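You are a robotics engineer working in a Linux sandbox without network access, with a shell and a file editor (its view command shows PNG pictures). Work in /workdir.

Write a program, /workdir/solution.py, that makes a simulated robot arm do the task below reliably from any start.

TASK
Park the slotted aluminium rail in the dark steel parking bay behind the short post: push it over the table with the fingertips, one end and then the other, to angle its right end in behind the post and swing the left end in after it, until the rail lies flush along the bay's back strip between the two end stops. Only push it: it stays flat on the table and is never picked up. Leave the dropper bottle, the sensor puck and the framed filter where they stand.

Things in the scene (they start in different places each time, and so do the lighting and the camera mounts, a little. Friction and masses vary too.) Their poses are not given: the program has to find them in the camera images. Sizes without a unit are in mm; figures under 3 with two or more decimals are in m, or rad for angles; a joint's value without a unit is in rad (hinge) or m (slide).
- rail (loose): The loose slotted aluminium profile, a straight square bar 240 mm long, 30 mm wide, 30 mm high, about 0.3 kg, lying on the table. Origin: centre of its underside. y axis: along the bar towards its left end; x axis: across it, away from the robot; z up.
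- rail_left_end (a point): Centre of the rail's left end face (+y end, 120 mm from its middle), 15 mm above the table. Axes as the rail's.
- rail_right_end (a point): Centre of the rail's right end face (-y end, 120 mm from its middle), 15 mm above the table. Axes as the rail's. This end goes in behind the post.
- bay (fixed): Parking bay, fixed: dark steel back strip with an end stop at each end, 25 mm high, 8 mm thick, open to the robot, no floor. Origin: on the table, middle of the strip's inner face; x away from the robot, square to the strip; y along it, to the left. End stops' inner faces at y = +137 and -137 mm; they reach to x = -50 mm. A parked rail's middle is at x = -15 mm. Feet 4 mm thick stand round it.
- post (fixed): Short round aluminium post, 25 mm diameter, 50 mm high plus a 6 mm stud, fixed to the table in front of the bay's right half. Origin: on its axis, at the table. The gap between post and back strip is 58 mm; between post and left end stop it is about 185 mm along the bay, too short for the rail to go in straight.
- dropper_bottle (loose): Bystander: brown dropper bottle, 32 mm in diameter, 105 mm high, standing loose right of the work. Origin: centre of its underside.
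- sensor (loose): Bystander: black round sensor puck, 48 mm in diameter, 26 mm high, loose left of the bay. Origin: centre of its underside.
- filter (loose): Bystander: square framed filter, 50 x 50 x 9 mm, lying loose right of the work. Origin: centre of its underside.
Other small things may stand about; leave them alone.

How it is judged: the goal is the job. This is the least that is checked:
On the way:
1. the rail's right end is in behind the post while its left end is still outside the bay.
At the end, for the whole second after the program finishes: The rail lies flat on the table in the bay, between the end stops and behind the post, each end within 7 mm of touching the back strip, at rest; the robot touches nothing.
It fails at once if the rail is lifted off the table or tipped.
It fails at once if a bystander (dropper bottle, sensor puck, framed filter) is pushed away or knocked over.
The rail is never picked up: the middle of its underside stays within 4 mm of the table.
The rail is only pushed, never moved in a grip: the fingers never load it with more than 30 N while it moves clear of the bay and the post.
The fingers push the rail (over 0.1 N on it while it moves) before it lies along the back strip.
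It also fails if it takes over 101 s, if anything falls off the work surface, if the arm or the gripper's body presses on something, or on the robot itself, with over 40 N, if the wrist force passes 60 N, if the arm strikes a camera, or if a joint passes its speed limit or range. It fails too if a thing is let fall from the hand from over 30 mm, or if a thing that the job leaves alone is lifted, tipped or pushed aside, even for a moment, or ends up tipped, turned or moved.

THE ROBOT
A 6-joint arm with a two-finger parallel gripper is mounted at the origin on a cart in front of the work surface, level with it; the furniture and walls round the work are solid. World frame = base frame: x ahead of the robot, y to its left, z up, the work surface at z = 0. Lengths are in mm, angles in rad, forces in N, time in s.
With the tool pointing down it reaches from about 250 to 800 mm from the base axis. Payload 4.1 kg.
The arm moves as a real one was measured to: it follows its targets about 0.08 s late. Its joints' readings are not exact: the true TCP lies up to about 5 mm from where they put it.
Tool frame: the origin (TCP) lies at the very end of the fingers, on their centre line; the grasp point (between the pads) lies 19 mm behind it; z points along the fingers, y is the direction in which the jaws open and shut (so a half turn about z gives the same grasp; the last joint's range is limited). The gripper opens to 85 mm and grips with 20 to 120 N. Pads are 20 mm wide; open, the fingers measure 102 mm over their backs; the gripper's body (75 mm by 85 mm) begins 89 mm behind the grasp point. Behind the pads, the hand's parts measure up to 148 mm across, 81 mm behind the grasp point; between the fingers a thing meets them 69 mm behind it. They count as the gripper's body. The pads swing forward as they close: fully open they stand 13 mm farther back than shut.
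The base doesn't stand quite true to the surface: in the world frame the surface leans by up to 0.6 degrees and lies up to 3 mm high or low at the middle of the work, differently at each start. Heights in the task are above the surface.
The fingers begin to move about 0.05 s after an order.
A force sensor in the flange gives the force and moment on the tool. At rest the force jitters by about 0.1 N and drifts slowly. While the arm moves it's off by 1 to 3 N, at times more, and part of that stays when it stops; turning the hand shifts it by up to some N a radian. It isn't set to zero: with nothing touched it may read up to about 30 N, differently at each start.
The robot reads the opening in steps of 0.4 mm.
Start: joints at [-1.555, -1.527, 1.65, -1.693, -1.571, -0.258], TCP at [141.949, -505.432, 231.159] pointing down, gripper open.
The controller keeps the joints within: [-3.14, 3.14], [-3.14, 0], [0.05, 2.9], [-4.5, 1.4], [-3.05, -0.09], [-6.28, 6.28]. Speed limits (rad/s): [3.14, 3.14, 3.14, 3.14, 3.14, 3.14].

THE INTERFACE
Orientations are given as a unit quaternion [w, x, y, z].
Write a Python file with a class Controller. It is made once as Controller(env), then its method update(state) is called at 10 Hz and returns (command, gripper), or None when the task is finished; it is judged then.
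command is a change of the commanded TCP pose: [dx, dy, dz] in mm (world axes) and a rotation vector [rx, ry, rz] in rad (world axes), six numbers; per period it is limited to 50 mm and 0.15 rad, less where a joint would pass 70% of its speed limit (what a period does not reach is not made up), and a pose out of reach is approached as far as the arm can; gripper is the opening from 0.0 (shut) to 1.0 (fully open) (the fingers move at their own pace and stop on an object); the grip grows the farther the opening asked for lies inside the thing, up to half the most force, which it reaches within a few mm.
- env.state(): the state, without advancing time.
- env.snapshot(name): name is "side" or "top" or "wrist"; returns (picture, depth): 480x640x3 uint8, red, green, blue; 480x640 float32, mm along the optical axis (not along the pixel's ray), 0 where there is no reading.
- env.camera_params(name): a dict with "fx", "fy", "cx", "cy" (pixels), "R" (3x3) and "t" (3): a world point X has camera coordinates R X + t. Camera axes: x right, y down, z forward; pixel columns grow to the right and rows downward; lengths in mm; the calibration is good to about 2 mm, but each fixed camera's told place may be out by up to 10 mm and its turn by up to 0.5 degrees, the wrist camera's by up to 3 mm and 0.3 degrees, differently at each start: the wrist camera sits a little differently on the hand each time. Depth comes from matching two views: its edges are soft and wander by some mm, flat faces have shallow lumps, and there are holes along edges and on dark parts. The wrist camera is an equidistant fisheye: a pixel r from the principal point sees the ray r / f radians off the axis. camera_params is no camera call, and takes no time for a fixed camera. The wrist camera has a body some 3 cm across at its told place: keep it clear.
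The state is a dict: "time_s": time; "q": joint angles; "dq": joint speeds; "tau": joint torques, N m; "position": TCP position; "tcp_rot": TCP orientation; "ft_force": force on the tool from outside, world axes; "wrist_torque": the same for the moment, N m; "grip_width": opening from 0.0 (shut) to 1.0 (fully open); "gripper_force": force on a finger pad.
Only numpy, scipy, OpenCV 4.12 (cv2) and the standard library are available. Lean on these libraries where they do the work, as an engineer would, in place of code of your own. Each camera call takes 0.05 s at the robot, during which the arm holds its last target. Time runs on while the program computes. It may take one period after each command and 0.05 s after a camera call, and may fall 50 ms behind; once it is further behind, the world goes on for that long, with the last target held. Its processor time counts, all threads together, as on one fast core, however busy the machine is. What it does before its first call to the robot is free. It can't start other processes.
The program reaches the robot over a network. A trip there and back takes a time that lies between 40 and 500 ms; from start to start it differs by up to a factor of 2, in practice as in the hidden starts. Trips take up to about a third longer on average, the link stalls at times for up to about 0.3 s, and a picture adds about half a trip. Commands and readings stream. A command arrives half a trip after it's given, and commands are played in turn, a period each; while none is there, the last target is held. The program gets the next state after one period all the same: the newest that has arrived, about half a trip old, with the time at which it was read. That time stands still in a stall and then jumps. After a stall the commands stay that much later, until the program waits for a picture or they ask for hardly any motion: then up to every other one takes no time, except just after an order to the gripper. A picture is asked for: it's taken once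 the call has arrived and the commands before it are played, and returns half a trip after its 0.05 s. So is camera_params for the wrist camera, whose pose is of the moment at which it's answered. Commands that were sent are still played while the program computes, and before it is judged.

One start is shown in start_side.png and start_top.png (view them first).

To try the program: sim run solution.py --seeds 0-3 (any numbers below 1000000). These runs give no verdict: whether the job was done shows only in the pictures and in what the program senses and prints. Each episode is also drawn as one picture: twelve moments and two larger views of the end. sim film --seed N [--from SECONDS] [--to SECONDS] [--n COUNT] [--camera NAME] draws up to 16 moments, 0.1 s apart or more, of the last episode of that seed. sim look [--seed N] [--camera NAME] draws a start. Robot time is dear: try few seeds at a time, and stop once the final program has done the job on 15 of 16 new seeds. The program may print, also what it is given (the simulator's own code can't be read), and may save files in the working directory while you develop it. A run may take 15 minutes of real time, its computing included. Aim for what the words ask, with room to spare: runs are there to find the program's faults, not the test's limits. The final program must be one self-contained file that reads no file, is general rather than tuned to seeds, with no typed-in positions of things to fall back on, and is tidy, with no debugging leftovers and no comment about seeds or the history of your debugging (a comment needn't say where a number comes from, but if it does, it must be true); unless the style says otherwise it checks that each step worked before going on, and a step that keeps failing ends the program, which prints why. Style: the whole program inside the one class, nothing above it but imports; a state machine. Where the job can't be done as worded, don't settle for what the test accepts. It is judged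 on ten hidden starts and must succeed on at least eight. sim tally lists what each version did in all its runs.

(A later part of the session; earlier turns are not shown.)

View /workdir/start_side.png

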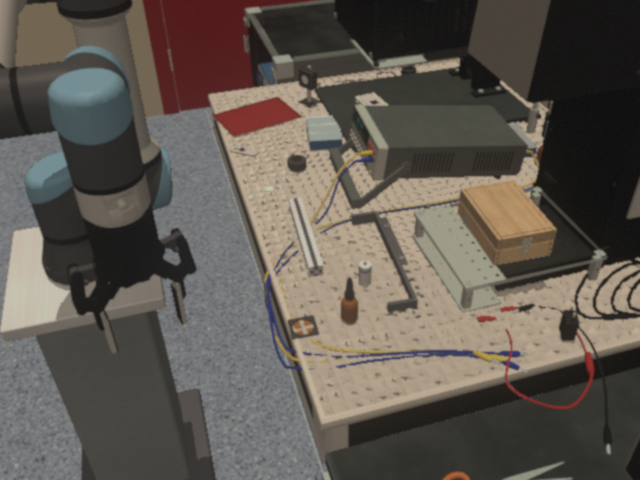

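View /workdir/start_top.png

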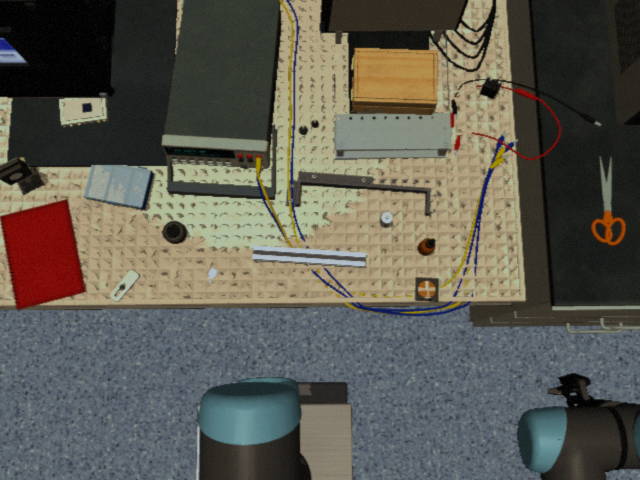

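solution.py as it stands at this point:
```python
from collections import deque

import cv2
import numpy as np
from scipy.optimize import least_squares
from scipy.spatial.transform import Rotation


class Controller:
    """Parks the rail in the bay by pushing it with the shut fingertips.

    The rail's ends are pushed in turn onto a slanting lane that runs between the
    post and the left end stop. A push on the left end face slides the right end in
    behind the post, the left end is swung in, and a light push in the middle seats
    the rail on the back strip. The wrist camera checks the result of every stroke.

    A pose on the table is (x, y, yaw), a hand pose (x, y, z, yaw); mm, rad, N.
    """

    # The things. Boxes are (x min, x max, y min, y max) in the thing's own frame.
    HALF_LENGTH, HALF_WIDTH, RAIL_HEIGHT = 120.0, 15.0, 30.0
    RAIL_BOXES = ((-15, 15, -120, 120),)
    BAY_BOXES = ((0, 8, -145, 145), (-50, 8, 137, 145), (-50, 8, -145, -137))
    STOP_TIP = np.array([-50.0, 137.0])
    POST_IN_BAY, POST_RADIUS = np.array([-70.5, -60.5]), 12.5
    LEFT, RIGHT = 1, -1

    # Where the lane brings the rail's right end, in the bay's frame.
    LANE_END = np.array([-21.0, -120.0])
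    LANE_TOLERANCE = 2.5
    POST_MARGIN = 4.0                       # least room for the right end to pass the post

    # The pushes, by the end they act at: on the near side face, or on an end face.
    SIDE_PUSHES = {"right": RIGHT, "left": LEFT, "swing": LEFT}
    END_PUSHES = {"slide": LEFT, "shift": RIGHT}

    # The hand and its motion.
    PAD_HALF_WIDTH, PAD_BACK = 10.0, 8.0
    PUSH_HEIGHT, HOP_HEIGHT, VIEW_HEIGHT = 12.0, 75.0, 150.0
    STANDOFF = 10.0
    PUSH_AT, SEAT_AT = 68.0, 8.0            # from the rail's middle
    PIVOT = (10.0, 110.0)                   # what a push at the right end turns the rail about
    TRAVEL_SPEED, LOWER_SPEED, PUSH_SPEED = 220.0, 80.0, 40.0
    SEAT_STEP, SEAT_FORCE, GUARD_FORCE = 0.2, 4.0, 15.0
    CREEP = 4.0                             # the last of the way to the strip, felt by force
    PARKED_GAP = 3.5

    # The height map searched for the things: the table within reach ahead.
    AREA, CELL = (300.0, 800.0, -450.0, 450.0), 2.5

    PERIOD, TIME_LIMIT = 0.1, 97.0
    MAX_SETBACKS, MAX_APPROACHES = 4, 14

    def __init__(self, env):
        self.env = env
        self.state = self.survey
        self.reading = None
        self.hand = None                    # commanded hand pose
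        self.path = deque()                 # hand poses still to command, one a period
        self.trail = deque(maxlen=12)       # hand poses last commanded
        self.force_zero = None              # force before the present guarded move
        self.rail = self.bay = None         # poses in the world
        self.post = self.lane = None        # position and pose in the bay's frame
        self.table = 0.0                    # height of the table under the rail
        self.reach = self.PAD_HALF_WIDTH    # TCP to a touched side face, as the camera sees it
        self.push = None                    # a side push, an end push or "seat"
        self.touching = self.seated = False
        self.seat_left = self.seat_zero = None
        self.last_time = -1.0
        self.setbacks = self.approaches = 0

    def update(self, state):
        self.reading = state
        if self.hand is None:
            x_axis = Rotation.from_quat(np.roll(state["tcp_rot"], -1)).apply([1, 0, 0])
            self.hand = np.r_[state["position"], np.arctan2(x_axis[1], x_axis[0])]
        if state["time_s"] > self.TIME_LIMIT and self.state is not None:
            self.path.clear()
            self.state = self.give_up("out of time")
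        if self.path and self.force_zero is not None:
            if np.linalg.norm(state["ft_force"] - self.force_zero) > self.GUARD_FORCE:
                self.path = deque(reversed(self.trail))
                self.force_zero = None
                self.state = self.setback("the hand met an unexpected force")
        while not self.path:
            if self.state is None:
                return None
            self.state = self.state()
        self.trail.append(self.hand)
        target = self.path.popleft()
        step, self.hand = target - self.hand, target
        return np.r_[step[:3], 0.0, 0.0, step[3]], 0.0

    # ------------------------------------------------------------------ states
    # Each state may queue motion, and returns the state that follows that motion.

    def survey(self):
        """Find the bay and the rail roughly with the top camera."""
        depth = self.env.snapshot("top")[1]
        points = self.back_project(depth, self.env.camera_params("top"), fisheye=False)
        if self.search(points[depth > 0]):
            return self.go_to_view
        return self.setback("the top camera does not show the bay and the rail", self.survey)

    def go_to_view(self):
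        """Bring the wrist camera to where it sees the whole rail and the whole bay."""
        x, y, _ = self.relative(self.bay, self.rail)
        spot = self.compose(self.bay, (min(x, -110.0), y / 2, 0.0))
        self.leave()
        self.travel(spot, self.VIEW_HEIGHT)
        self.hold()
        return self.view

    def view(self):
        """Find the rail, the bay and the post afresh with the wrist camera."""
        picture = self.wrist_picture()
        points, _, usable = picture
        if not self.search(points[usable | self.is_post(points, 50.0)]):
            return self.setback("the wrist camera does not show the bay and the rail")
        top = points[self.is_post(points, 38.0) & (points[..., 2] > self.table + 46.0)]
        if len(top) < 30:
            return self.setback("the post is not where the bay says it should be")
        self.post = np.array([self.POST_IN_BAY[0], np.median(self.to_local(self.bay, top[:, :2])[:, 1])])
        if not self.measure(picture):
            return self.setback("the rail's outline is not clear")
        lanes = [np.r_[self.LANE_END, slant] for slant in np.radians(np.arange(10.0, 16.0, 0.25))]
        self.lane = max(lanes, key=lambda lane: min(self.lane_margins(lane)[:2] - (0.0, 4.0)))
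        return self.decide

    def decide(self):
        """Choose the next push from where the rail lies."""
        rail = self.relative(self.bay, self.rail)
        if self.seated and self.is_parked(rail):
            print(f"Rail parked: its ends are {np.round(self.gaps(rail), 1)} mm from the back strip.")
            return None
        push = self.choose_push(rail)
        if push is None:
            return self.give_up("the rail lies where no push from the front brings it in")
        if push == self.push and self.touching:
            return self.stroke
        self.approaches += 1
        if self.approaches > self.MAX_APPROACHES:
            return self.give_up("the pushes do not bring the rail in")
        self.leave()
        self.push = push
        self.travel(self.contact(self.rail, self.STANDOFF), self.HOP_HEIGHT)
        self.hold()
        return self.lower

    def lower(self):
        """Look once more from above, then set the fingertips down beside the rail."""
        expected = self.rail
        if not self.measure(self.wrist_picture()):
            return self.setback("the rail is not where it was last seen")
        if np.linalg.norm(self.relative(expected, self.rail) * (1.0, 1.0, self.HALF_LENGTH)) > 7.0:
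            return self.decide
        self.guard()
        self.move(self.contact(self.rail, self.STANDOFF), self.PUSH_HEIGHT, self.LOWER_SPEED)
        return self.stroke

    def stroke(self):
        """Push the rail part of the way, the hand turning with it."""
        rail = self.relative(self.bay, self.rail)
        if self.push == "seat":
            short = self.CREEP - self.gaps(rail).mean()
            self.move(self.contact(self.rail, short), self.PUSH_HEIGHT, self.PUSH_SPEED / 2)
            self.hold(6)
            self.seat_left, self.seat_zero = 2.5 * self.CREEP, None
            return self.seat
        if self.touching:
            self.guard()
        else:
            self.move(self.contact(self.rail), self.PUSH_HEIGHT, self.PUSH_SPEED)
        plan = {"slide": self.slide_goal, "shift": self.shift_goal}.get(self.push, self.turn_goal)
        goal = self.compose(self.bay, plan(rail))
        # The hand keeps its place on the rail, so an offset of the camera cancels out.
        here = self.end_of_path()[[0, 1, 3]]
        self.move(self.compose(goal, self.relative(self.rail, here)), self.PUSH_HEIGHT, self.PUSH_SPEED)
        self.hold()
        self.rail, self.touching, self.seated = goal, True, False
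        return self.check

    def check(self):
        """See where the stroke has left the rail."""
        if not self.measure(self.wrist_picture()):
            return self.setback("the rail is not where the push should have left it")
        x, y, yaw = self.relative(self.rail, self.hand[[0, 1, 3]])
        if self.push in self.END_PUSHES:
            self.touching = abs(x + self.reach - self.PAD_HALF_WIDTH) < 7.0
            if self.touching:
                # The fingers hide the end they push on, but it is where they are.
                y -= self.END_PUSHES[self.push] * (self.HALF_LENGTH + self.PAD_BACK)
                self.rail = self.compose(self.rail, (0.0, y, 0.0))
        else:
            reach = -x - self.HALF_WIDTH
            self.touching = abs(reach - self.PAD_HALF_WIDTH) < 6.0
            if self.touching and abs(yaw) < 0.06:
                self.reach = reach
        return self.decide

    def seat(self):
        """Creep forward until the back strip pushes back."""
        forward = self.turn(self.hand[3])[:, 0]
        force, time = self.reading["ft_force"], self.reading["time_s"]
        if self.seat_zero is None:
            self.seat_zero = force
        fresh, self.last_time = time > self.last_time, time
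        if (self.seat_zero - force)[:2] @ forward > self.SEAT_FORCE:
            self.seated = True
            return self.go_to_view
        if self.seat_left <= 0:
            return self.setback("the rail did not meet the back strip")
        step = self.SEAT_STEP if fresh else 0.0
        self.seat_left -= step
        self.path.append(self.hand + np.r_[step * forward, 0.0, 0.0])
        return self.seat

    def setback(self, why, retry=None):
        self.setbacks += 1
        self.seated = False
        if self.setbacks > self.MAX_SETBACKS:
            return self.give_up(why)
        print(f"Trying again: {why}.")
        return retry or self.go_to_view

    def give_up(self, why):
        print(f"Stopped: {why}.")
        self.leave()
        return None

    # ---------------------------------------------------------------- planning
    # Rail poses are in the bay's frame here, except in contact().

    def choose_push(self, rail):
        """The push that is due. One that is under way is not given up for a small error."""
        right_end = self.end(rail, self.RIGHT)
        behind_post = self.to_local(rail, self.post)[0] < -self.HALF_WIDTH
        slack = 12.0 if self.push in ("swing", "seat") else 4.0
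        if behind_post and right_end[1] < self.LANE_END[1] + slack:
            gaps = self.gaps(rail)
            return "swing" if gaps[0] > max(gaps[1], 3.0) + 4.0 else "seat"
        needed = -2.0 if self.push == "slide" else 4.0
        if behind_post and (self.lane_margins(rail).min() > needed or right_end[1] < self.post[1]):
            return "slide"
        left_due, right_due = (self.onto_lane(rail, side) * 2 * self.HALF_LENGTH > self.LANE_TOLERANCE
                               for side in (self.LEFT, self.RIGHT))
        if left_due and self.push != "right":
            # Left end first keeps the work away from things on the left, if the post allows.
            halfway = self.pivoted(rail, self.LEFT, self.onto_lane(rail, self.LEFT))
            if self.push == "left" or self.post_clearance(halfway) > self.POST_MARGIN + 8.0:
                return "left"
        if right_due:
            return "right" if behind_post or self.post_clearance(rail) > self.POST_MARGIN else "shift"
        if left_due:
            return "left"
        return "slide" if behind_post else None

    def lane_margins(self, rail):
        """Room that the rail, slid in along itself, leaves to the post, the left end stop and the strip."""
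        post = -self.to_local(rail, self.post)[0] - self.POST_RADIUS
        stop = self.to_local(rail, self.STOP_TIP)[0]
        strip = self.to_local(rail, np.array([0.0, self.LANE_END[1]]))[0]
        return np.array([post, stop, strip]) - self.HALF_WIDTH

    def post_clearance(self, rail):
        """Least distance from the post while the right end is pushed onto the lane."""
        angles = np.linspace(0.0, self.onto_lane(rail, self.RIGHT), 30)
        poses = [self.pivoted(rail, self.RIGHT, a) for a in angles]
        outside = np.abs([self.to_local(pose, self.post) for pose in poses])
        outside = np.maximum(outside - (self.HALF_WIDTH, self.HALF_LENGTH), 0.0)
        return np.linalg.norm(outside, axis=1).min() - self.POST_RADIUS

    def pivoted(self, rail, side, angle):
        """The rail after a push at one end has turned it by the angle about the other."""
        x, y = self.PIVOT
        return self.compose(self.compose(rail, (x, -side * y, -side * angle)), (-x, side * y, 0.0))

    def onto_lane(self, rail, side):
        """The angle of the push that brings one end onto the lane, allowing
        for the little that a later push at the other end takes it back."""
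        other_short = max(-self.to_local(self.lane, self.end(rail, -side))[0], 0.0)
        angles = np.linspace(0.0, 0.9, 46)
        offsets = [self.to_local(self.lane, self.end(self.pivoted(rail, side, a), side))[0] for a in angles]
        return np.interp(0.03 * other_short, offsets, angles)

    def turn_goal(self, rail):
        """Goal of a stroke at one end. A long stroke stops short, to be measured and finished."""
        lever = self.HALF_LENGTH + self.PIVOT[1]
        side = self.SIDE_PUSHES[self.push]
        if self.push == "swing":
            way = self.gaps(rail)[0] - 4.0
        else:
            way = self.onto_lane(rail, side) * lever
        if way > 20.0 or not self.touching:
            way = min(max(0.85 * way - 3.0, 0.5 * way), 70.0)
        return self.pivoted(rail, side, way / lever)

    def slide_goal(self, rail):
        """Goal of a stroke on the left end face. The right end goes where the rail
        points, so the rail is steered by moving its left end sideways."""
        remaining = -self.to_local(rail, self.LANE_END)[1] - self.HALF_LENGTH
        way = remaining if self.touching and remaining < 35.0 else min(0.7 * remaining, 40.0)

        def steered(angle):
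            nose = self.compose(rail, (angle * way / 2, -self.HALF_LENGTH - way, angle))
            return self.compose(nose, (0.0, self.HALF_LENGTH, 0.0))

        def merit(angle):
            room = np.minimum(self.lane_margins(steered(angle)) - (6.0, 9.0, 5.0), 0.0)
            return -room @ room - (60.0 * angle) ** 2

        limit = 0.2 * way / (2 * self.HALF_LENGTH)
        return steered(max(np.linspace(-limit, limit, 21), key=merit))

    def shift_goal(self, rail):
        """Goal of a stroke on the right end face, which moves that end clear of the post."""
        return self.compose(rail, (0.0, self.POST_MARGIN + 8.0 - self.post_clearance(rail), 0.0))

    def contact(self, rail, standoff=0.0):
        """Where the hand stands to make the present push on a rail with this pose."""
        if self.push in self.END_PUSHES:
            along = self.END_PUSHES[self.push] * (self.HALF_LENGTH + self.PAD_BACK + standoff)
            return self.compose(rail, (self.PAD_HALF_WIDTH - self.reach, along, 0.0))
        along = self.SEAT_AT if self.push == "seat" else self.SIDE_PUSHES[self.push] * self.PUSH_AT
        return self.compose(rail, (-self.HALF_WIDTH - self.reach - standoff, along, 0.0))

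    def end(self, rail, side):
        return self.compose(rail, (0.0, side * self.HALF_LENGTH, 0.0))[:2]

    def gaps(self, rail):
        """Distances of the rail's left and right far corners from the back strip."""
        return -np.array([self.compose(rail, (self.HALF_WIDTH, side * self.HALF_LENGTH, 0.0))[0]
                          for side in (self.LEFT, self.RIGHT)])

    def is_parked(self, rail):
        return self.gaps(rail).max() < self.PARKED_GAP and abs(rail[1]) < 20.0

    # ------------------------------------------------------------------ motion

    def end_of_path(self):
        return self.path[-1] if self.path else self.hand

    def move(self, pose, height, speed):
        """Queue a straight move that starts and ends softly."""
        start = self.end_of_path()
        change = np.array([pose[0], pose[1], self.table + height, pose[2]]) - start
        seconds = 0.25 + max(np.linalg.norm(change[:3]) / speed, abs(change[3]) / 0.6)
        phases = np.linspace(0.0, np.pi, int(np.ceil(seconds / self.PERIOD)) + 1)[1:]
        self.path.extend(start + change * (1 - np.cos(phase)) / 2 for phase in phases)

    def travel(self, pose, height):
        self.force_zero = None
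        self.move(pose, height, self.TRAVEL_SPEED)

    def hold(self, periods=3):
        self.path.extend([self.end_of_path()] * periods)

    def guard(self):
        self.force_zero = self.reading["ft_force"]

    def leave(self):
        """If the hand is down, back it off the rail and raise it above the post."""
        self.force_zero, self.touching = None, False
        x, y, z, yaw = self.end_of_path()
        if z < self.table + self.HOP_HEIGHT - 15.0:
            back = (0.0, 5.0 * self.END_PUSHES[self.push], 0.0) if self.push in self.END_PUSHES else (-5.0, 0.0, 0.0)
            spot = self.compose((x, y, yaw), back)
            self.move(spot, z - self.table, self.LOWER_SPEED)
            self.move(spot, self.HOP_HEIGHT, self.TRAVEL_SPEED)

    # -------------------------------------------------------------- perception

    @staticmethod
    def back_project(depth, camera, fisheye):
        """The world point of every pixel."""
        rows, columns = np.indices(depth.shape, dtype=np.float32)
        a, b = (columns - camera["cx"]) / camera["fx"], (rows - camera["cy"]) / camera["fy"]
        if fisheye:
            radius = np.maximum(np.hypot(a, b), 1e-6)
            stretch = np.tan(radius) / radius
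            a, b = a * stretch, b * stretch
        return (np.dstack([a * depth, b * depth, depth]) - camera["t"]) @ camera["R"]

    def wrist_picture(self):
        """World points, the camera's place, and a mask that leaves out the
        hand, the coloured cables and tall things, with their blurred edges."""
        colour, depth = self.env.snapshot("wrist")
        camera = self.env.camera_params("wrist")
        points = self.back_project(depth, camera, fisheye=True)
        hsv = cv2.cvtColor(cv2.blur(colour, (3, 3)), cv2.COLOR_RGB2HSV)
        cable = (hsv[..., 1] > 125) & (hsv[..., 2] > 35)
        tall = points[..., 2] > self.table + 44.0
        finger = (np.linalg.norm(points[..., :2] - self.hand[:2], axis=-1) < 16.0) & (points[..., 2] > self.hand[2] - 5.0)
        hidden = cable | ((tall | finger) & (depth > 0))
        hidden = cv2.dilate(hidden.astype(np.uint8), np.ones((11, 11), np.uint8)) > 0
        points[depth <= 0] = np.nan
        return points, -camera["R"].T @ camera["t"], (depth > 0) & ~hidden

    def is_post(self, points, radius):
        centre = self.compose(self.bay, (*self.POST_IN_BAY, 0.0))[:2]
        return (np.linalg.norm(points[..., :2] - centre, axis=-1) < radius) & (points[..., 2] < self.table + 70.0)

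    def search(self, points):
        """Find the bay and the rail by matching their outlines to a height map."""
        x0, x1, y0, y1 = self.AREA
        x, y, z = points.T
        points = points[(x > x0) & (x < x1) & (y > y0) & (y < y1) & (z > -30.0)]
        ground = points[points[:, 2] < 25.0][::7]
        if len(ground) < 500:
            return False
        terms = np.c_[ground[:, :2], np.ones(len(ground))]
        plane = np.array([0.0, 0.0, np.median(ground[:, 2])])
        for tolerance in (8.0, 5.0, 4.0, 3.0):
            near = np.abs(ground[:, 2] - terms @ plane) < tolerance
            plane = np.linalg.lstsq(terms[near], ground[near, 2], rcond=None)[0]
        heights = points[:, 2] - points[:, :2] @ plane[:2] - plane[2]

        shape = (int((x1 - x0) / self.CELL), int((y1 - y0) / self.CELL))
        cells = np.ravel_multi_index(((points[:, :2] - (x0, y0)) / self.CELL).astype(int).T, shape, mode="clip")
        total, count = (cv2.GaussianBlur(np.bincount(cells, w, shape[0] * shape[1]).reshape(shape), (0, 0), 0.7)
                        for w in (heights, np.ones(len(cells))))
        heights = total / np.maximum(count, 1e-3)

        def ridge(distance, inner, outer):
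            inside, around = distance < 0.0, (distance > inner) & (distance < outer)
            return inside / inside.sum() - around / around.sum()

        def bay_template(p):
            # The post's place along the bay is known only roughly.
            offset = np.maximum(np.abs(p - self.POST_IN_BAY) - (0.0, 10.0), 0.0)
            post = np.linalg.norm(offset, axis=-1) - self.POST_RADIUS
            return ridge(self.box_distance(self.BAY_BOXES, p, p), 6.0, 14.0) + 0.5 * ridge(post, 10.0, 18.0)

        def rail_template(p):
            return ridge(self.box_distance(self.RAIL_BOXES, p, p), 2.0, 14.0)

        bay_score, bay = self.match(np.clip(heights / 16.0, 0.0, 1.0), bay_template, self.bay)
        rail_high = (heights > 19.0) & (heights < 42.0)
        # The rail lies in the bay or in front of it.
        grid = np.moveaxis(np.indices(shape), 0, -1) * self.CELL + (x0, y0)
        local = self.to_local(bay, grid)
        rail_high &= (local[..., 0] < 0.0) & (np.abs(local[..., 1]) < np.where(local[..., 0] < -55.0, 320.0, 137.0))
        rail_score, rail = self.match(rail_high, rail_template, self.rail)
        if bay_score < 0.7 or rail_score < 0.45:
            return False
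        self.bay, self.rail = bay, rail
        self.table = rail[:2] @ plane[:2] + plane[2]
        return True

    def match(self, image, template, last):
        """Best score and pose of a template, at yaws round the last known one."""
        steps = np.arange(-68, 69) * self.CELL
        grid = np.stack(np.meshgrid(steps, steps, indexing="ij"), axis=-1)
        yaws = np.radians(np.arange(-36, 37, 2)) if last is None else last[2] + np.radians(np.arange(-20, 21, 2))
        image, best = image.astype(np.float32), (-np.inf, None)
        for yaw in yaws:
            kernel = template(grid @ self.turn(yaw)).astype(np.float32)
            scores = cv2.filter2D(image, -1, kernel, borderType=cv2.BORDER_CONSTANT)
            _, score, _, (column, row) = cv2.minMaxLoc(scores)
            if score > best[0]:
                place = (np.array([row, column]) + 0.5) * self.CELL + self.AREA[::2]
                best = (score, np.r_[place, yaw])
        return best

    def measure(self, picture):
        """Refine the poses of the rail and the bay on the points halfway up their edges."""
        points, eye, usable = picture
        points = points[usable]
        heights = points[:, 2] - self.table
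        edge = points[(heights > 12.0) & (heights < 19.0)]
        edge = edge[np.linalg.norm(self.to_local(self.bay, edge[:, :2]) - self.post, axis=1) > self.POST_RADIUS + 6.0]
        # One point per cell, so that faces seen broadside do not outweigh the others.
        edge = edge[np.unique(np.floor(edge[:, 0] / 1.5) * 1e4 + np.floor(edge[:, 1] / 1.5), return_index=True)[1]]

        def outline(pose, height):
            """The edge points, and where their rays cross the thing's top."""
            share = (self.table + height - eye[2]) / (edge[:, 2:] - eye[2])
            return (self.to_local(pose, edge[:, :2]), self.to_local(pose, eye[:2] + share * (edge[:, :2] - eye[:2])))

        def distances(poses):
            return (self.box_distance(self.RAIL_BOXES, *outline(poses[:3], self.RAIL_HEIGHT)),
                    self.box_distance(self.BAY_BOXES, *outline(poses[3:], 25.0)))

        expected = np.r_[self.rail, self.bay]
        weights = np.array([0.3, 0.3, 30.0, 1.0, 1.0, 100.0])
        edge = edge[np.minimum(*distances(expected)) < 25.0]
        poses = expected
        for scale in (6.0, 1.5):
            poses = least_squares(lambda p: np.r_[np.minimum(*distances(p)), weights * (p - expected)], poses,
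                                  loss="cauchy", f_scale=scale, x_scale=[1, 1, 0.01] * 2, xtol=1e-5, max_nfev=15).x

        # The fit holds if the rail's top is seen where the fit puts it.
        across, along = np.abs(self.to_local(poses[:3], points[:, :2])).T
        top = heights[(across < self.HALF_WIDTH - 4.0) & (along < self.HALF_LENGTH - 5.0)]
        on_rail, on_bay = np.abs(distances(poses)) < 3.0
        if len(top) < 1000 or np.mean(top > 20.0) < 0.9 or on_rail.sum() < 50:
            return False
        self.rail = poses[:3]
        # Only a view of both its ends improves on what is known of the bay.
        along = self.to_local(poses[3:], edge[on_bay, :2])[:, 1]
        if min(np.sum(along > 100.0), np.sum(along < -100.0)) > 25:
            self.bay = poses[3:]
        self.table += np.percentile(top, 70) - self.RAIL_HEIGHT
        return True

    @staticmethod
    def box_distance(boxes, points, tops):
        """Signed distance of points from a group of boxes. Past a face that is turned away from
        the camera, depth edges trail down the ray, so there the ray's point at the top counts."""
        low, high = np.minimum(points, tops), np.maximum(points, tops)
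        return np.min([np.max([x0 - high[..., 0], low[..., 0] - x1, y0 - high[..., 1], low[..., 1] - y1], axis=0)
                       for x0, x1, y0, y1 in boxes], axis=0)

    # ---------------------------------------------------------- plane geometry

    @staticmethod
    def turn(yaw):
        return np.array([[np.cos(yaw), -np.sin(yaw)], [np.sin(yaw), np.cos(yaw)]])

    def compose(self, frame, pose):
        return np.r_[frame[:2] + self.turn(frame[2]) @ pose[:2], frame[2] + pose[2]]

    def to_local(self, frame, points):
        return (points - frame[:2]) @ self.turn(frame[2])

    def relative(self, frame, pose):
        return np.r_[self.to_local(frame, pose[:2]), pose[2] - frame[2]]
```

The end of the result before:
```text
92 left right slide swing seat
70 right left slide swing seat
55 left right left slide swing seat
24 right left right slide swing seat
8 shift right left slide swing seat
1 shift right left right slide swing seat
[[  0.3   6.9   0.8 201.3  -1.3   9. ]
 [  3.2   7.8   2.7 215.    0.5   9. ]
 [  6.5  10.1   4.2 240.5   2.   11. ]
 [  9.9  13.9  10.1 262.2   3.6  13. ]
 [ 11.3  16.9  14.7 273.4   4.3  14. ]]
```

```bash
cd /workdir; sed -i "s/'marg %s aim %.1f'%(s.lane_margins(r),s.to_local(r,s.LANE_END)\[0\])/'marg %s'%s.lane_margins(r)/" mkdev.sh; sh mkdev.sh; sed 's/POST_MARGIN = 4.0/POST_MARGIN = 24.0/' dev.py > dev2.py; sim run dev2.py --seeds 3 | cut -c1-190;  sim run dev.py --seeds 25,22,14 | cut -c1-190
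```

```text
seed 3: ran (54.15 s, 3.41 s of it while the program computed)
  peaks (forces smoothed over 0.04 s; joint_speed as a share of its limit): {'wrist_N': 9.84, 'joint_speed': 0.16}
  printed:
    3.9 None True rail [-151.7   84.9    1.4] dev [ 3.3 -0.3 -0.1] dbay [-3.8  1.8  0.5] hand [ -3.  -53.8  -1.9] tab -2.1 gap [139.7 133.8] 
      view [1.08, 0.79, 1.26, 0.93] [ 597.4 -274.6    2.5] [-70.5 -59.2] 12.500920767409385
    5.8 shift True rail [-154.4   81.6    1.6] dev [-2.1 -2.6  0.2] dbay [ 0.5  0.5 -0.1] hand [   1.7 -135.5   -0.2] tab -2.3 gap [142.8 136. ] marg [-107.3   90.9  133.6]
    8.5 shift True rail [-155.4   94.6    1.8] dev [-0.5 -0.   0.1] dbay [ 0.2  0.  -0. ] hand [   0.2 -128.    -0.1] tab -2.4 gap [144.2 136.7] marg [-107.6   91.7  133.7]
    10.7 right True rail [-155.2   93.5    1.7] dev [ 1.2 -0.7 -0.2] dbay [ 0.9  0.2 -0.1] hand [-36.1 -67.4   0.2] tab -2.2 gap [143.9 136.6] marg [-107.6   91.5  133.7]
    14.6 right True rail [-122.7   97.    19.5] dev [-1.1  0.1  0.5] dbay [-0.1 -0.4  0.1] hand [-24.5 -67.9  -0.5] tab -2.0 gap [148.6  68.5] marg [-24.5  66.9  28.2]
    16.1 right True rail [-108.5  101.4   27.4] dev [-0.2 -0.4  0.1] dbay [ 0.  -0.2 -0. ] hand [-24.4 -67.5  -0.6] tab -1.9 gap [150.4  39.9] marg [ 12.7  53.3 -20.6]
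    17.4 right True rail [-104.7  103.2   29.7] dev [-0.1  0.2  0.1] dbay [ 0. -0.  0.] hand [-24.4 -67.6  -0.7] tab -1.9 gap [151.   32.2] marg [ 23.2  49.2 -34.5]
    19.9 left True rail [-103.6  104.5   29.7] dev [1.5 0.6 0.1] dbay [0. 0. 0.] hand [-35.9  67.5  -0.1] tab -1.8 gap [150.1  31. ] marg [ 25.   47.7 -36.4]
    23.5 left True rail [-80.7 117.7  15.4] dev [-0.4  0.8 -0.5] dbay [0. 0. 0.] hand [-24.5  67.    0.5] tab -1.7 gap [98.  34.4] marg [ 9.6 19.7 -0.2]
    24.8 left True rail [-74.8 119.5  12.2] dev [ 0.  -0.2  0. ] dbay [0. 0. 0.] hand [-24.5  67.2   0.4] tab -1.7 gap [85.5 34.7] marg [ 6.2 12.9  7.4]
    27.1 slide True rail [-73.9 119.   12.2] dev [ 0.7 -0.6 -0. ] dbay [0. 0. 0.] hand [ -0.3 138.6   0. ] tab -1.7 gap [84.6 33.9] marg [ 6.9 12.2  6.7]
    30.6 slide True rail [-65.9  79.8  12.5] dev [-0.5 -0.   0.3] dbay [0. 0. 0.] hand [  1.5 128.   -0.3] tab -1.8 gap [77.2 25.4] marg [ 7.  12.9  6.2]
    32.5 slide True rail [-57.3  40.8  12.4] dev [-0.   0.  -0.1] dbay [0. 0. 0.] hand [  1.3 128.   -0.1] tab -1.8 gap [68.3 17. ] marg [ 6.8 12.7  6.6]
    34.3 slide True rail [-50.4  10.2  12.3] dev [ 0.2 -0.  -0. ] dbay [0. 0. 0.] hand [  1.1 128.   -0.1] tab -1.8 gap [61.4 10.1] marg [ 6.9 12.5  6.5]
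    35.5 slide True rail [-47.6  -3.   12.4] dev [-0. -0.  0.] dbay [0. 0. 0.] hand [  1.2 128.   -0.2] tab -1.8 gap [58.7  7.2] marg [ 6.9 12.6  6.4]
    37.8 swing True rail [-47.4  -3.3  12.5] dev [ 0.1 -0.4  0.1] dbay [ 0. -0. -0.] hand [-34.5  68.5  -0.1] tab -1.5 gap [58.7  6.8] marg [ 7.2 12.8  6. ]
    41.2 swing True rail [-27.5   2.1   1.4] dev [-0.4  0.7 -0.3] dbay [ 0.  -0.3 -0. ] hand [-24.5  67.2   0.3] tab -1.4 gap [15.4  9.6] marg [ 17.  -34.3   9.5]
    42.4 swing True rail [-22.1   2.6  -1.5] dev [-0.  -0.1 -0. ] dbay [ 0.1 -0.1  0. ] hand [-24.5  67.3   0.3] tab -1.4 gap [ 4.  10.2] marg [ 19.3 -46.4  10.3]
    44.7 seat True rail [-21.8   1.8  -1.7] dev [-0.2 -0.5 -0.2] dbay [-0.6  0.2  0. ] hand [-34.3   8.4   0.2] tab -1.2 gap [ 3.2 10.4] marg [ 19.4 -47.3  10.4]
      seat [0.0, -0.2, -0.1, -0.1, 0.3, 0.2, 0.0, -0.2, 0.2, 0.1, 0.1, 0.5, 0.2, 0.1, 0.0, 0.3, -0.1, 0.3, -0.2, 1.5, 3.6, 5.4]
    51.8 seat True rail [-13.3   5.6   0.2] dev [-0.4  1.4 -0.3] dbay [-1.9  1.4 -0.2] hand [-95.1  -4.4   0. ] tab -1.0 gap [-1.3 -2.1] marg [ 29.9 -51.3  -2.2]
      view [0.98, 0.97] [ 596.8 -274.9    2.2] [-70.5 -58.2] 12.500920767409385
    Rail parked: its ends are [-1.3 -2.1] mm from the back strip.
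    /workdir/d/r26397404.pkl end 51.8
seed 3 drawn, picture: /workdir/pics/film_15_3.png
1 run
seed 25: ran (13.14 s, 4.79 s of it while the program computed)
  peaks (forces smoothed over 0.04 s; joint_speed as a share of its limit): {'wrist_N': 0.55, 'joint_speed': 0.16}
  printed:
    4.3 None False rail [-175.7   88.9   10. ] dev [0. 0. 0.] dbay [0. 0. 0.] hand [-15.9 -47.7 -10. ] tab 7.9 gap [181.8 140.1] 
    Trying again: the rail's outline is not clear.
      view [1.03, 0.79, 1.21, 0.92] [ 601.2 -303.8   -2. ] [-70.5 -65.7] False
    5.9 None False rail [-175.8   91.4   10. ] dev [0. 0. 0.] dbay [0. 0. 0.] hand [ -7.7 -43.8 -10. ] tab 7.9 gap [181.9 140.2] 
    Trying again: the rail's outline is not clear.
      view [1.22, 0.92] [ 601.2 -306.2   -2. ] [-70.5 -63.8] False
    7.5 None False rail [-175.8   91.4   10. ] dev [0. 0. 0.] dbay [0. 0. 0.] hand [ -7.9 -45.  -10. ] tab 8.0 gap [181.9 140.2] 
    Trying again: the rail's outline is not clear.
      view [1.22, 0.92] [ 601.2 -306.2   -2. ] [-70.5 -63.5] False
    9.2 None False rail [-175.8   91.4   10. ] dev [0. 0. 0.] dbay [0. 0. 0.] hand [ -7.9 -45.  -10. ] tab 7.9 gap [181.9 140.2] 
    Trying again: the rail's outline is not clear.
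      view [1.22, 0.92] [ 601.2 -306.2   -2. ] [-70.5 -63.5] False
    10.7 None False rail [-175.7   88.9   10. ] dev [0. 0. 0.] dbay [0. 0. 0.] hand [ -7.9 -45.  -10. ] tab 8.0 gap [181.8 140.1] 
    Stopped: the rail's outline is not clear.
      view [1.22, 0.91] [ 601.2 -303.8   -2. ] [-70.5 -66.2] False
    /workdir/d/r26436779.pkl end 10.675
seed 22: ran (13.49 s, 4.83 s of it while the program computed)
  peaks (forces smoothed over 0.04 s; joint_speed as a share of its limit): {'wrist_N': 0.53, 'joint_speed': 0.16}
  printed:
    4.4 None False rail [-180.2  110.3  -10. ] dev [0. 0. 0.] dbay [0. 0. 0.] hand [  5.3 -56.6   8. ] tab 3.8 gap [144.6 186.3] 
    Trying again: the rail's outline is not clear.
      view [1.09, 0.8, 1.27, 0.93] [ 606.2 -278.8    4. ] [-70.5 -50.2] False
    6.3 None False rail [-180.2  110.3  -10. ] dev [0. 0. 0.] dbay [0. 0. 0.] hand [  9.6 -54.3  10. ] tab 3.8 gap [144.6 186.3] 
    Trying again: the rail's outline is not clear.
      view [1.28, 0.94] [ 606.2 -278.8    4. ] [-70.5 -50.1] False
    7.9 None False rail [-180.2  110.3  -10. ] dev [0. 0. 0.] dbay [0. 0. 0.] hand [  9.6 -54.3  10. ] tab 3.8 gap [144.6 186.3] 
    Trying again: the rail's outline is not clear.
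      view [1.28, 0.93] [ 606.2 -278.8    4. ] [-70.5 -49.9] False
    9.5 None False rail [-180.2  110.3  -10. ] dev [0. 0. 0.] dbay [0. 0. 0.] hand [  9.6 -54.3  10. ] tab 3.8 gap [144.6 186.3] 
    Trying again: the rail's outline is not clear.
      view [1.28, 0.94] [ 606.2 -278.8    4. ] [-70.5 -50.7] False
    11.0 None False rail [-180.2  110.3  -10. ] dev [0. 0. 0.] dbay [0. 0. 0.] hand [  9.6 -54.3  10. ] tab 3.8 gap [144.6 186.3] 
    Stopped: the rail's outline is not clear.
      view [1.28, 0.93] [ 606.2 -278.8    4. ] [-70.5 -49.8] False
    /workdir/d/r26436759.pkl end 11.0083
seed 14: ran (53.85 s, 3.02 s of it while the program computed)
  peaks (forces smoothed over 0.04 s; joint_speed as a share of its limit): {'wrist_N': 13.03, 'joint_speed': 0.16}
  printed:
    4.1 None True rail [-160.2  111.6   -9.3] dev [ 1.1  2.2 -1.2] dbay [-1.8  2.   0.1] hand [  4.9 -48.5   9.2] tab 0.9 gap [126.1 164.8] 
      view [1.19, 0.86, 1.33, 0.94] [ 611.7 -257.     8.1] [-70.5 -56. ] 12.250902352061196
    6.2 left True rail [-162.1  109.5   -8.7] dev [-0.6 -1.2  0.5] dbay [ 0.9  0.8 -0.1] hand [-33.8  69.5  -0.5] tab 0.6 gap [129.2 165.3] marg [-143.    91.7  179.8]
    9.7 left True rail [-142.9  106.5  -19.9] dev [-1.8 -0.3 -0.2] dbay [0. 0. 0.] hand [-23.3  68.2   0.2] tab 0.2 gap [ 88.  169.6] marg [-150.8   62.   196.4]
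    10.9 left True rail [-136.5  105.8  -23.2] dev [-0.1  1.1 -0.1] dbay [0. 0. 0.] hand [-23.3  67.1   0.2] tab 0.3 gap [ 75.4 170. ] marg [-151.9   52.2  199.5]
    13.4 right True rail [-137.8  104.1  -23.1] dev [-0.6 -2.1  0.1] dbay [0. 0. 0.] hand [-32.8 -65.9  -0.1] tab 1.0 gap [ 76.9 171.2] marg [-152.3   52.8  199.8]
    17.3 right True rail [-105.5   94.9   -5.6] dev [-0.4  0.3  0.3] dbay [-0.9 -1.3  0.2] hand [-23.3 -68.2  -0.3] tab 0.8 gap [ 78.9 102.2] marg [-76.9  36.1 110.8]
    19.4 right True rail [-76.8  93.7   9.6] dev [-0.1 -0.1 -0.1] dbay [ 0.4 -0.6 -0. ] hand [-23.1 -68.1  -0.3] tab 0.8 gap [82. 42.] marg [-8.8 18.7 25.1]
    20.6 right True rail [-70.   94.3  13.5] dev [-0.1 -0.2  0.1] dbay [ 0.2 -0.1 -0. ] hand [-23.2 -67.8  -0.4] tab 0.9 gap [83.3 27.4] marg [ 8.  14.3  3.2]
    23.1 left True rail [-68.7  95.3  13.6] dev [1.4 0.7 0.1] dbay [0. 0. 0.] hand [-34.5  67.4  -0.1] tab 1.0 gap [82.3 26. ] marg [ 9.7 13.   1.3]
    25.8 left True rail [-68.   95.6  12.9] dev [-0.1  0.1 -0.3] dbay [0. 0. 0.] hand [-23.4  67.8   0.3] tab 0.6 gap [80.1 26.7] marg [ 8.7 11.8  3.3]
    28.0 slide True rail [-67.4  95.3  12.9] dev [ 0.5 -0.4  0. ] dbay [0. 0. 0.] hand [  1.2 138.4  -0. ] tab 0.7 gap [79.6 26.1] marg [ 9.2 11.3  2.7]
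    31.7 slide True rail [-57.8  56.5  12.1] dev [-0.6  0.  -0.1] dbay [0. 0. 0.] hand [  2.1 128.    0.1] tab 0.6 gap [68.2 18.1] marg [8.4 9.5 4.7]
    33.7 slide True rail [-49.   17.4  12.2] dev [0.5 0.  0.1] dbay [0. 0. 0.] hand [  2.  128.   -0.1] tab 0.8 gap [59.7  9. ] marg [9.  9.3 3.9]
    35.1 slide True rail [-44.7  -2.3  12.1] dev [-0.1 -0.   0. ] dbay [0. 0. 0.] hand [  2.2 128.   -0.1] tab 0.9 gap [55.2  4.8] marg [9.  9.1 3.9]
    37.5 swing True rail [-44.2  -3.4  12.2] dev [ 0.5 -1.   0.1] dbay [0.3 0.2 0. ] hand [-33.7  69.1  -0.1] tab 1.5 gap [54.9  4.2] marg [9.3 9.  3.6]
    40.8 swing True rail [-25.6   1.    2. ] dev [-0.3 -0.  -0.2] dbay [-0.  -0.3 -0. ] hand [-23.3  67.9   0.2] tab 1.2 gap [14.9  6.5] marg [ 19.3 -34.6   6.4]
    42.0 swing True rail [-20.6   1.3  -0.7] dev [-0.1 -0.3 -0. ] dbay [ 0.  -0.1 -0. ] hand [-23.2  68.2   0.2] tab 1.2 gap [4.1 7. ] marg [ 21.7 -46.1   7. ]
    44.2 seat True rail [-20.3   1.   -0.7] dev [-0.1  0.1  0.1] dbay [-0.4  0.5  0. ] hand [-33.1   7.9  -0.1] tab 1.7 gap [3.9 6.6] marg [ 22.1 -46.3   6.7]
      seat [0.0, -0.0, 0.2, 0.3, -0.1, 0.1, -0.3, -0.0, -0.1, 0.0, -0.1, 0.1, 0.1, 0.2, 0.0, -0.1, -0.4, 0.2, 0.1, -0.0, 0.2, 2.6, 3.9, 6.3]
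    51.5 seat True rail [-13.2   3.9   0.1] dev [-1.3  3.4  0.6] dbay [-0.5  1.2 -0.1] hand [-95.1  -4.    0. ] tab 2.2 gap [-1.6 -2. ] marg [ 29.9 -51.6  -2. ]
      view [1.01, 0.94] [ 610.6 -257.6    8. ] [-70.5 -57. ] 12.500920767409385
    Rail parked: its ends are [-1.6 -2. ] mm from the back strip.
    /workdir/d/r26487411.pkl end 51.5167
seed 14 drawn, picture: /workdir/pics/film_18_14.png
seed 22 drawn, picture: /workdir/pics/film_18_22.png
seed 25 drawn, picture: /workdir/pics/film_18_25.png
3 run
```

```bash
cd /workdir; cat > t8.py <<'E'
import numpy as np,pickle,sys,cv2
from solution import Controller
class Env:
    def snapshot(s,n): return s.snap
    def camera_params(s,n): return s.c
e=Env();out=[]
for f in ['d/r26436779.pkl','d/r26436759.pkl','d/r26487411.pkl']:
    e.snap,e.c,d=pickle.load(open(f,'rb'))[1];C=Controller(e);C.__dict__.update(d)
    P,eye,u=C.wrist_picture();C.view();im=e.snap[0][...,::-1].copy();h=P[...,2]-C.table
    l=abs(C.to_local(C.rail,P[...,:2]));m=u&(l[...,0]<11)&(l[...,1]<115)
    print(m.sum(),np.percentile(h[m],[2,10,30,50,70,90]).round(1),C.table)
    im[~u]=im[~u]//2+np.uint8([60,0,60]);im[u&(h>12)&(h<19)]=(0,200,0);out.append(im)
cv2.imwrite('a.png',np.hstack(out))
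E
python3 t8.py
```

View /workdir/a.png

```text
Trying again: the rail's outline is not clear.
6473 [19.  19.8 20.9 22.8 23.5 24.3] 7.897702989138754
Trying again: the rail's outline is not clear.
5748 [19.  19.9 21.  22.7 23.6 24.4] 3.8170512765879163
6152 [25.6 26.3 27.5 29.3 30.  30.8] 0.9159872948044967
```

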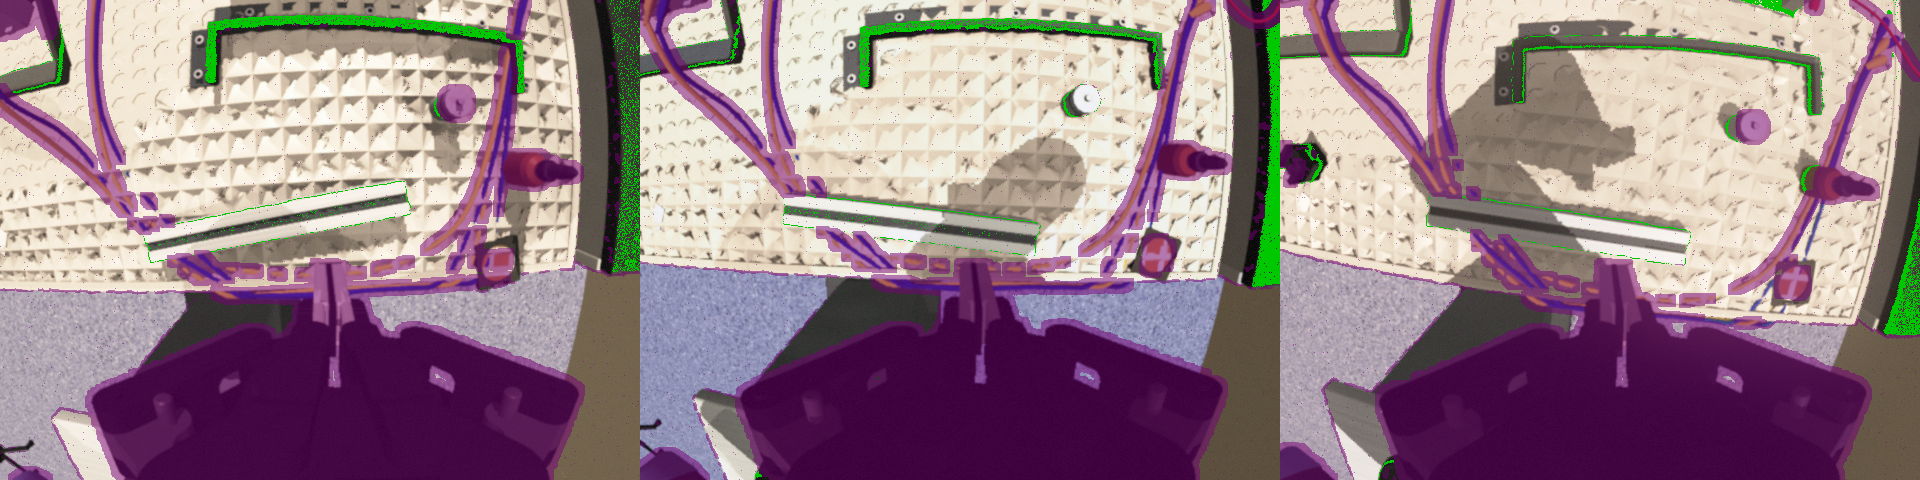

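```bash
cd /workdir; python3 - <<'E'
s=open('solution.py').read()
def rep(a,b):
    global s
    assert s.count(a)==1,a
    s=s.replace(a,b)
def between(a,b,new):
    global s
    i=s.index(a);j=s.index(b,i);s=s[:i]+new+s[j:]
between("        points, _, usable = picture\n","        if not self.measure(picture):",'''        points = self.clear_points(picture, 70.0)
        if not self.search(points):
            return self.setback("the wrist camera does not show the bay and the rail")
        local = self.to_local(self.bay, points[:, :2])
        post_top = local[(np.linalg.norm(local - self.POST_IN_BAY, axis=1) < 38.0) & (points[:, 2] > self.table + 46.0)]
        if len(post_top) < 30:
            return self.setback("the post is not in front of the bay")
        self.post = np.array([self.POST_IN_BAY[0], np.median(post_top[:, 1])])
''')
between("    def wrist_picture","    def search",'''    def wrist_picture(self):
        """World points (NaN without a reading), a mask of the coloured cables, and the camera's place."""
        colour, depth = self.env.snapshot("wrist")
        camera = self.env.camera_params("wrist")
        points = self.back_project(depth, camera, fisheye=True)
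        points[depth <= 0] = np.nan
        hsv = cv2.cvtColor(cv2.blur(colour, (3, 3)), cv2.COLOR_RGB2HSV)
        return points, (hsv[..., 1] > 125) & (hsv[..., 2] > 35), -camera["R"].T @ camera["t"]

    def clear_points(self, picture, ceiling):
        """The points left without the hand, the cables and all above the ceiling, blurred edges included."""
        points, cables, _ = picture
        z = points[..., 2]
        fingers = (np.linalg.norm(points[..., :2] - self.hand[:2], axis=-1) < 16.0) & (z > self.hand[2] - 5.0)
        hidden = cables | fingers | (z > self.table + ceiling)
        hidden = cv2.dilate(hidden.astype(np.uint8), np.ones((11, 11), np.uint8)) > 0
        return points[np.isfinite(z) & ~hidden]

''')
rep("(heights > 19.0) & (heights < 42.0)","(heights > 15.0) & (heights < 40.0)")
rep('''        if bay_score < 0.7 or rail_score < 0.45:
            return False
        self.bay, self.rail = bay, rail
        self.table = rail[:2] @ plane[:2] + plane[2]
        return True
''','''        top = self.top_heights(rail, points)
        if bay_score < 0.75 or rail_score < 0.5 or len(top) == 0:
            return False
        self.bay, self.rail, self.table = bay, rail, self.table_under(top)
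        return True

    def top_heights(self, rail, points):
        across, along = np.abs(self.to_local(rail, points[:, :2])).T
        return points[(across < self.HALF_WIDTH - 4.0) & (along < self.HALF_LENGTH - 5.0), 2]

    def table_under(self, top):
        """The rail's top, beside its slot, tells the table's height better than the bumpy table does."""
        return np.percentile(top, 70) - self.RAIL_HEIGHT
''')
rep('''        points, eye, usable = picture
        points = points[usable]
''','''        points, eye = self.clear_points(picture, 44.0), picture[2]
''')
rep('''        across, along = np.abs(self.to_local(poses[:3], points[:, :2])).T
        top = heights[(across < self.HALF_WIDTH - 4.0) & (along < self.HALF_LENGTH - 5.0)]
''','''        top = self.top_heights(poses[:3], points)
''')
rep("np.mean(top > 20.0) < 0.9","np.mean(top > self.table + 18.0) < 0.9")
rep("        self.rail = poses[:3]\n","        self.rail, self.table = poses[:3], self.table_under(top)\n")
rep("        self.table += np.percentile(top, 70) - self.RAIL_HEIGHT\n","")
open('solution.py','w').write(s)
E
cat > t9.py <<'E'
# replay every logged picture; report the acceptance checks' margins
import numpy as np,pickle,glob
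from solution import Controller
np.set_printoptions(precision=2,suppress=True)
class Env:
    def snapshot(s,n): return s.snap
    def camera_params(s,n): return s.c
class D(Controller):
    def match(s,*a):
        r=super().match(*a);s.S.append(r[0]);return r
    def top_heights(s,*a):
        s.top=super().top_heights(*a);return s.top
    def box_distance(s,b,p,t):
        r=super().box_distance(b,p,t)
        if b is s.RAIL_BOXES: s.n=(abs(r)<3).sum()
        return r
e=Env()
import sys
for f in sys.argv[1:]:
    L=pickle.load(open(f,'rb'));C=D(e);C.S=[];e.snap,e.c,_=L[0];C.survey();t0=C.table;R=[];ok=[]
    for i in range(1,len(L)):
        e.snap,e.c,d=L[i]
        if i==1: C.hand=d['hand']
        else: C.__dict__.update({k:v for k,v in d.items() if v is not None})
        ok.append(C.view().__name__=='decide' if d['hand'][2]>120 else C.measure(C.wrist_picture()))
        R.append([len(C.top),np.mean(C.top>C.table+18),C.n])
    print(f,all(ok),np.array(C.S[:6]),round(t0,1),round(C.table,1),np.min(R,0))
E
OMP_NUM_THREADS=1 python3 t9.py d/r*.pkl
```

```text
d/r25966944.pkl True [1.07 0.93 1.3  0.93 0.98 0.94] 6.7 3.5 [5217.    1.  128.]
d/r25971653.pkl True [1.14 0.91 1.27 0.98 0.99 0.95] -4.2 -0.9 [6477.    1.  181.]
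d/r26142479.pkl True [1.08 0.9  1.26 0.95 0.98 0.98] -2.4 -1.0 [6128.    1.  136.]
d/r26147677.pkl True [1.12 0.93 1.33 0.95 1.01 0.94] 4.7 -2.8 [5798.    1.  142.]
d/r26161875.pkl True [1.11 0.93 1.2  0.94 0.96 0.94] -4.5 -4.3 [6142.    1.  127.]
d/r26164292.pkl True [1.11 0.92 1.25 0.92 0.99 0.95] -6.0 0.0 [6030.    1.  137.]
d/r26397404.pkl True [1.08 0.9  1.26 0.95 0.98 0.98] -2.4 -1.0 [6132.    1.  133.]
d/r26436759.pkl True [1.09 0.93 1.27 0.96 1.28 0.97] 4.9 -2.6 [5884.    1.  276.]
d/r26436779.pkl True [1.03 0.93 1.21 0.95 1.22 0.95] -5.0 1.3 [6160.    1.  247.]
d/r26487411.pkl True [1.19 0.95 1.33 0.95 1.01 0.94] 1.5 2.2 [6143.    1.  128.]
```

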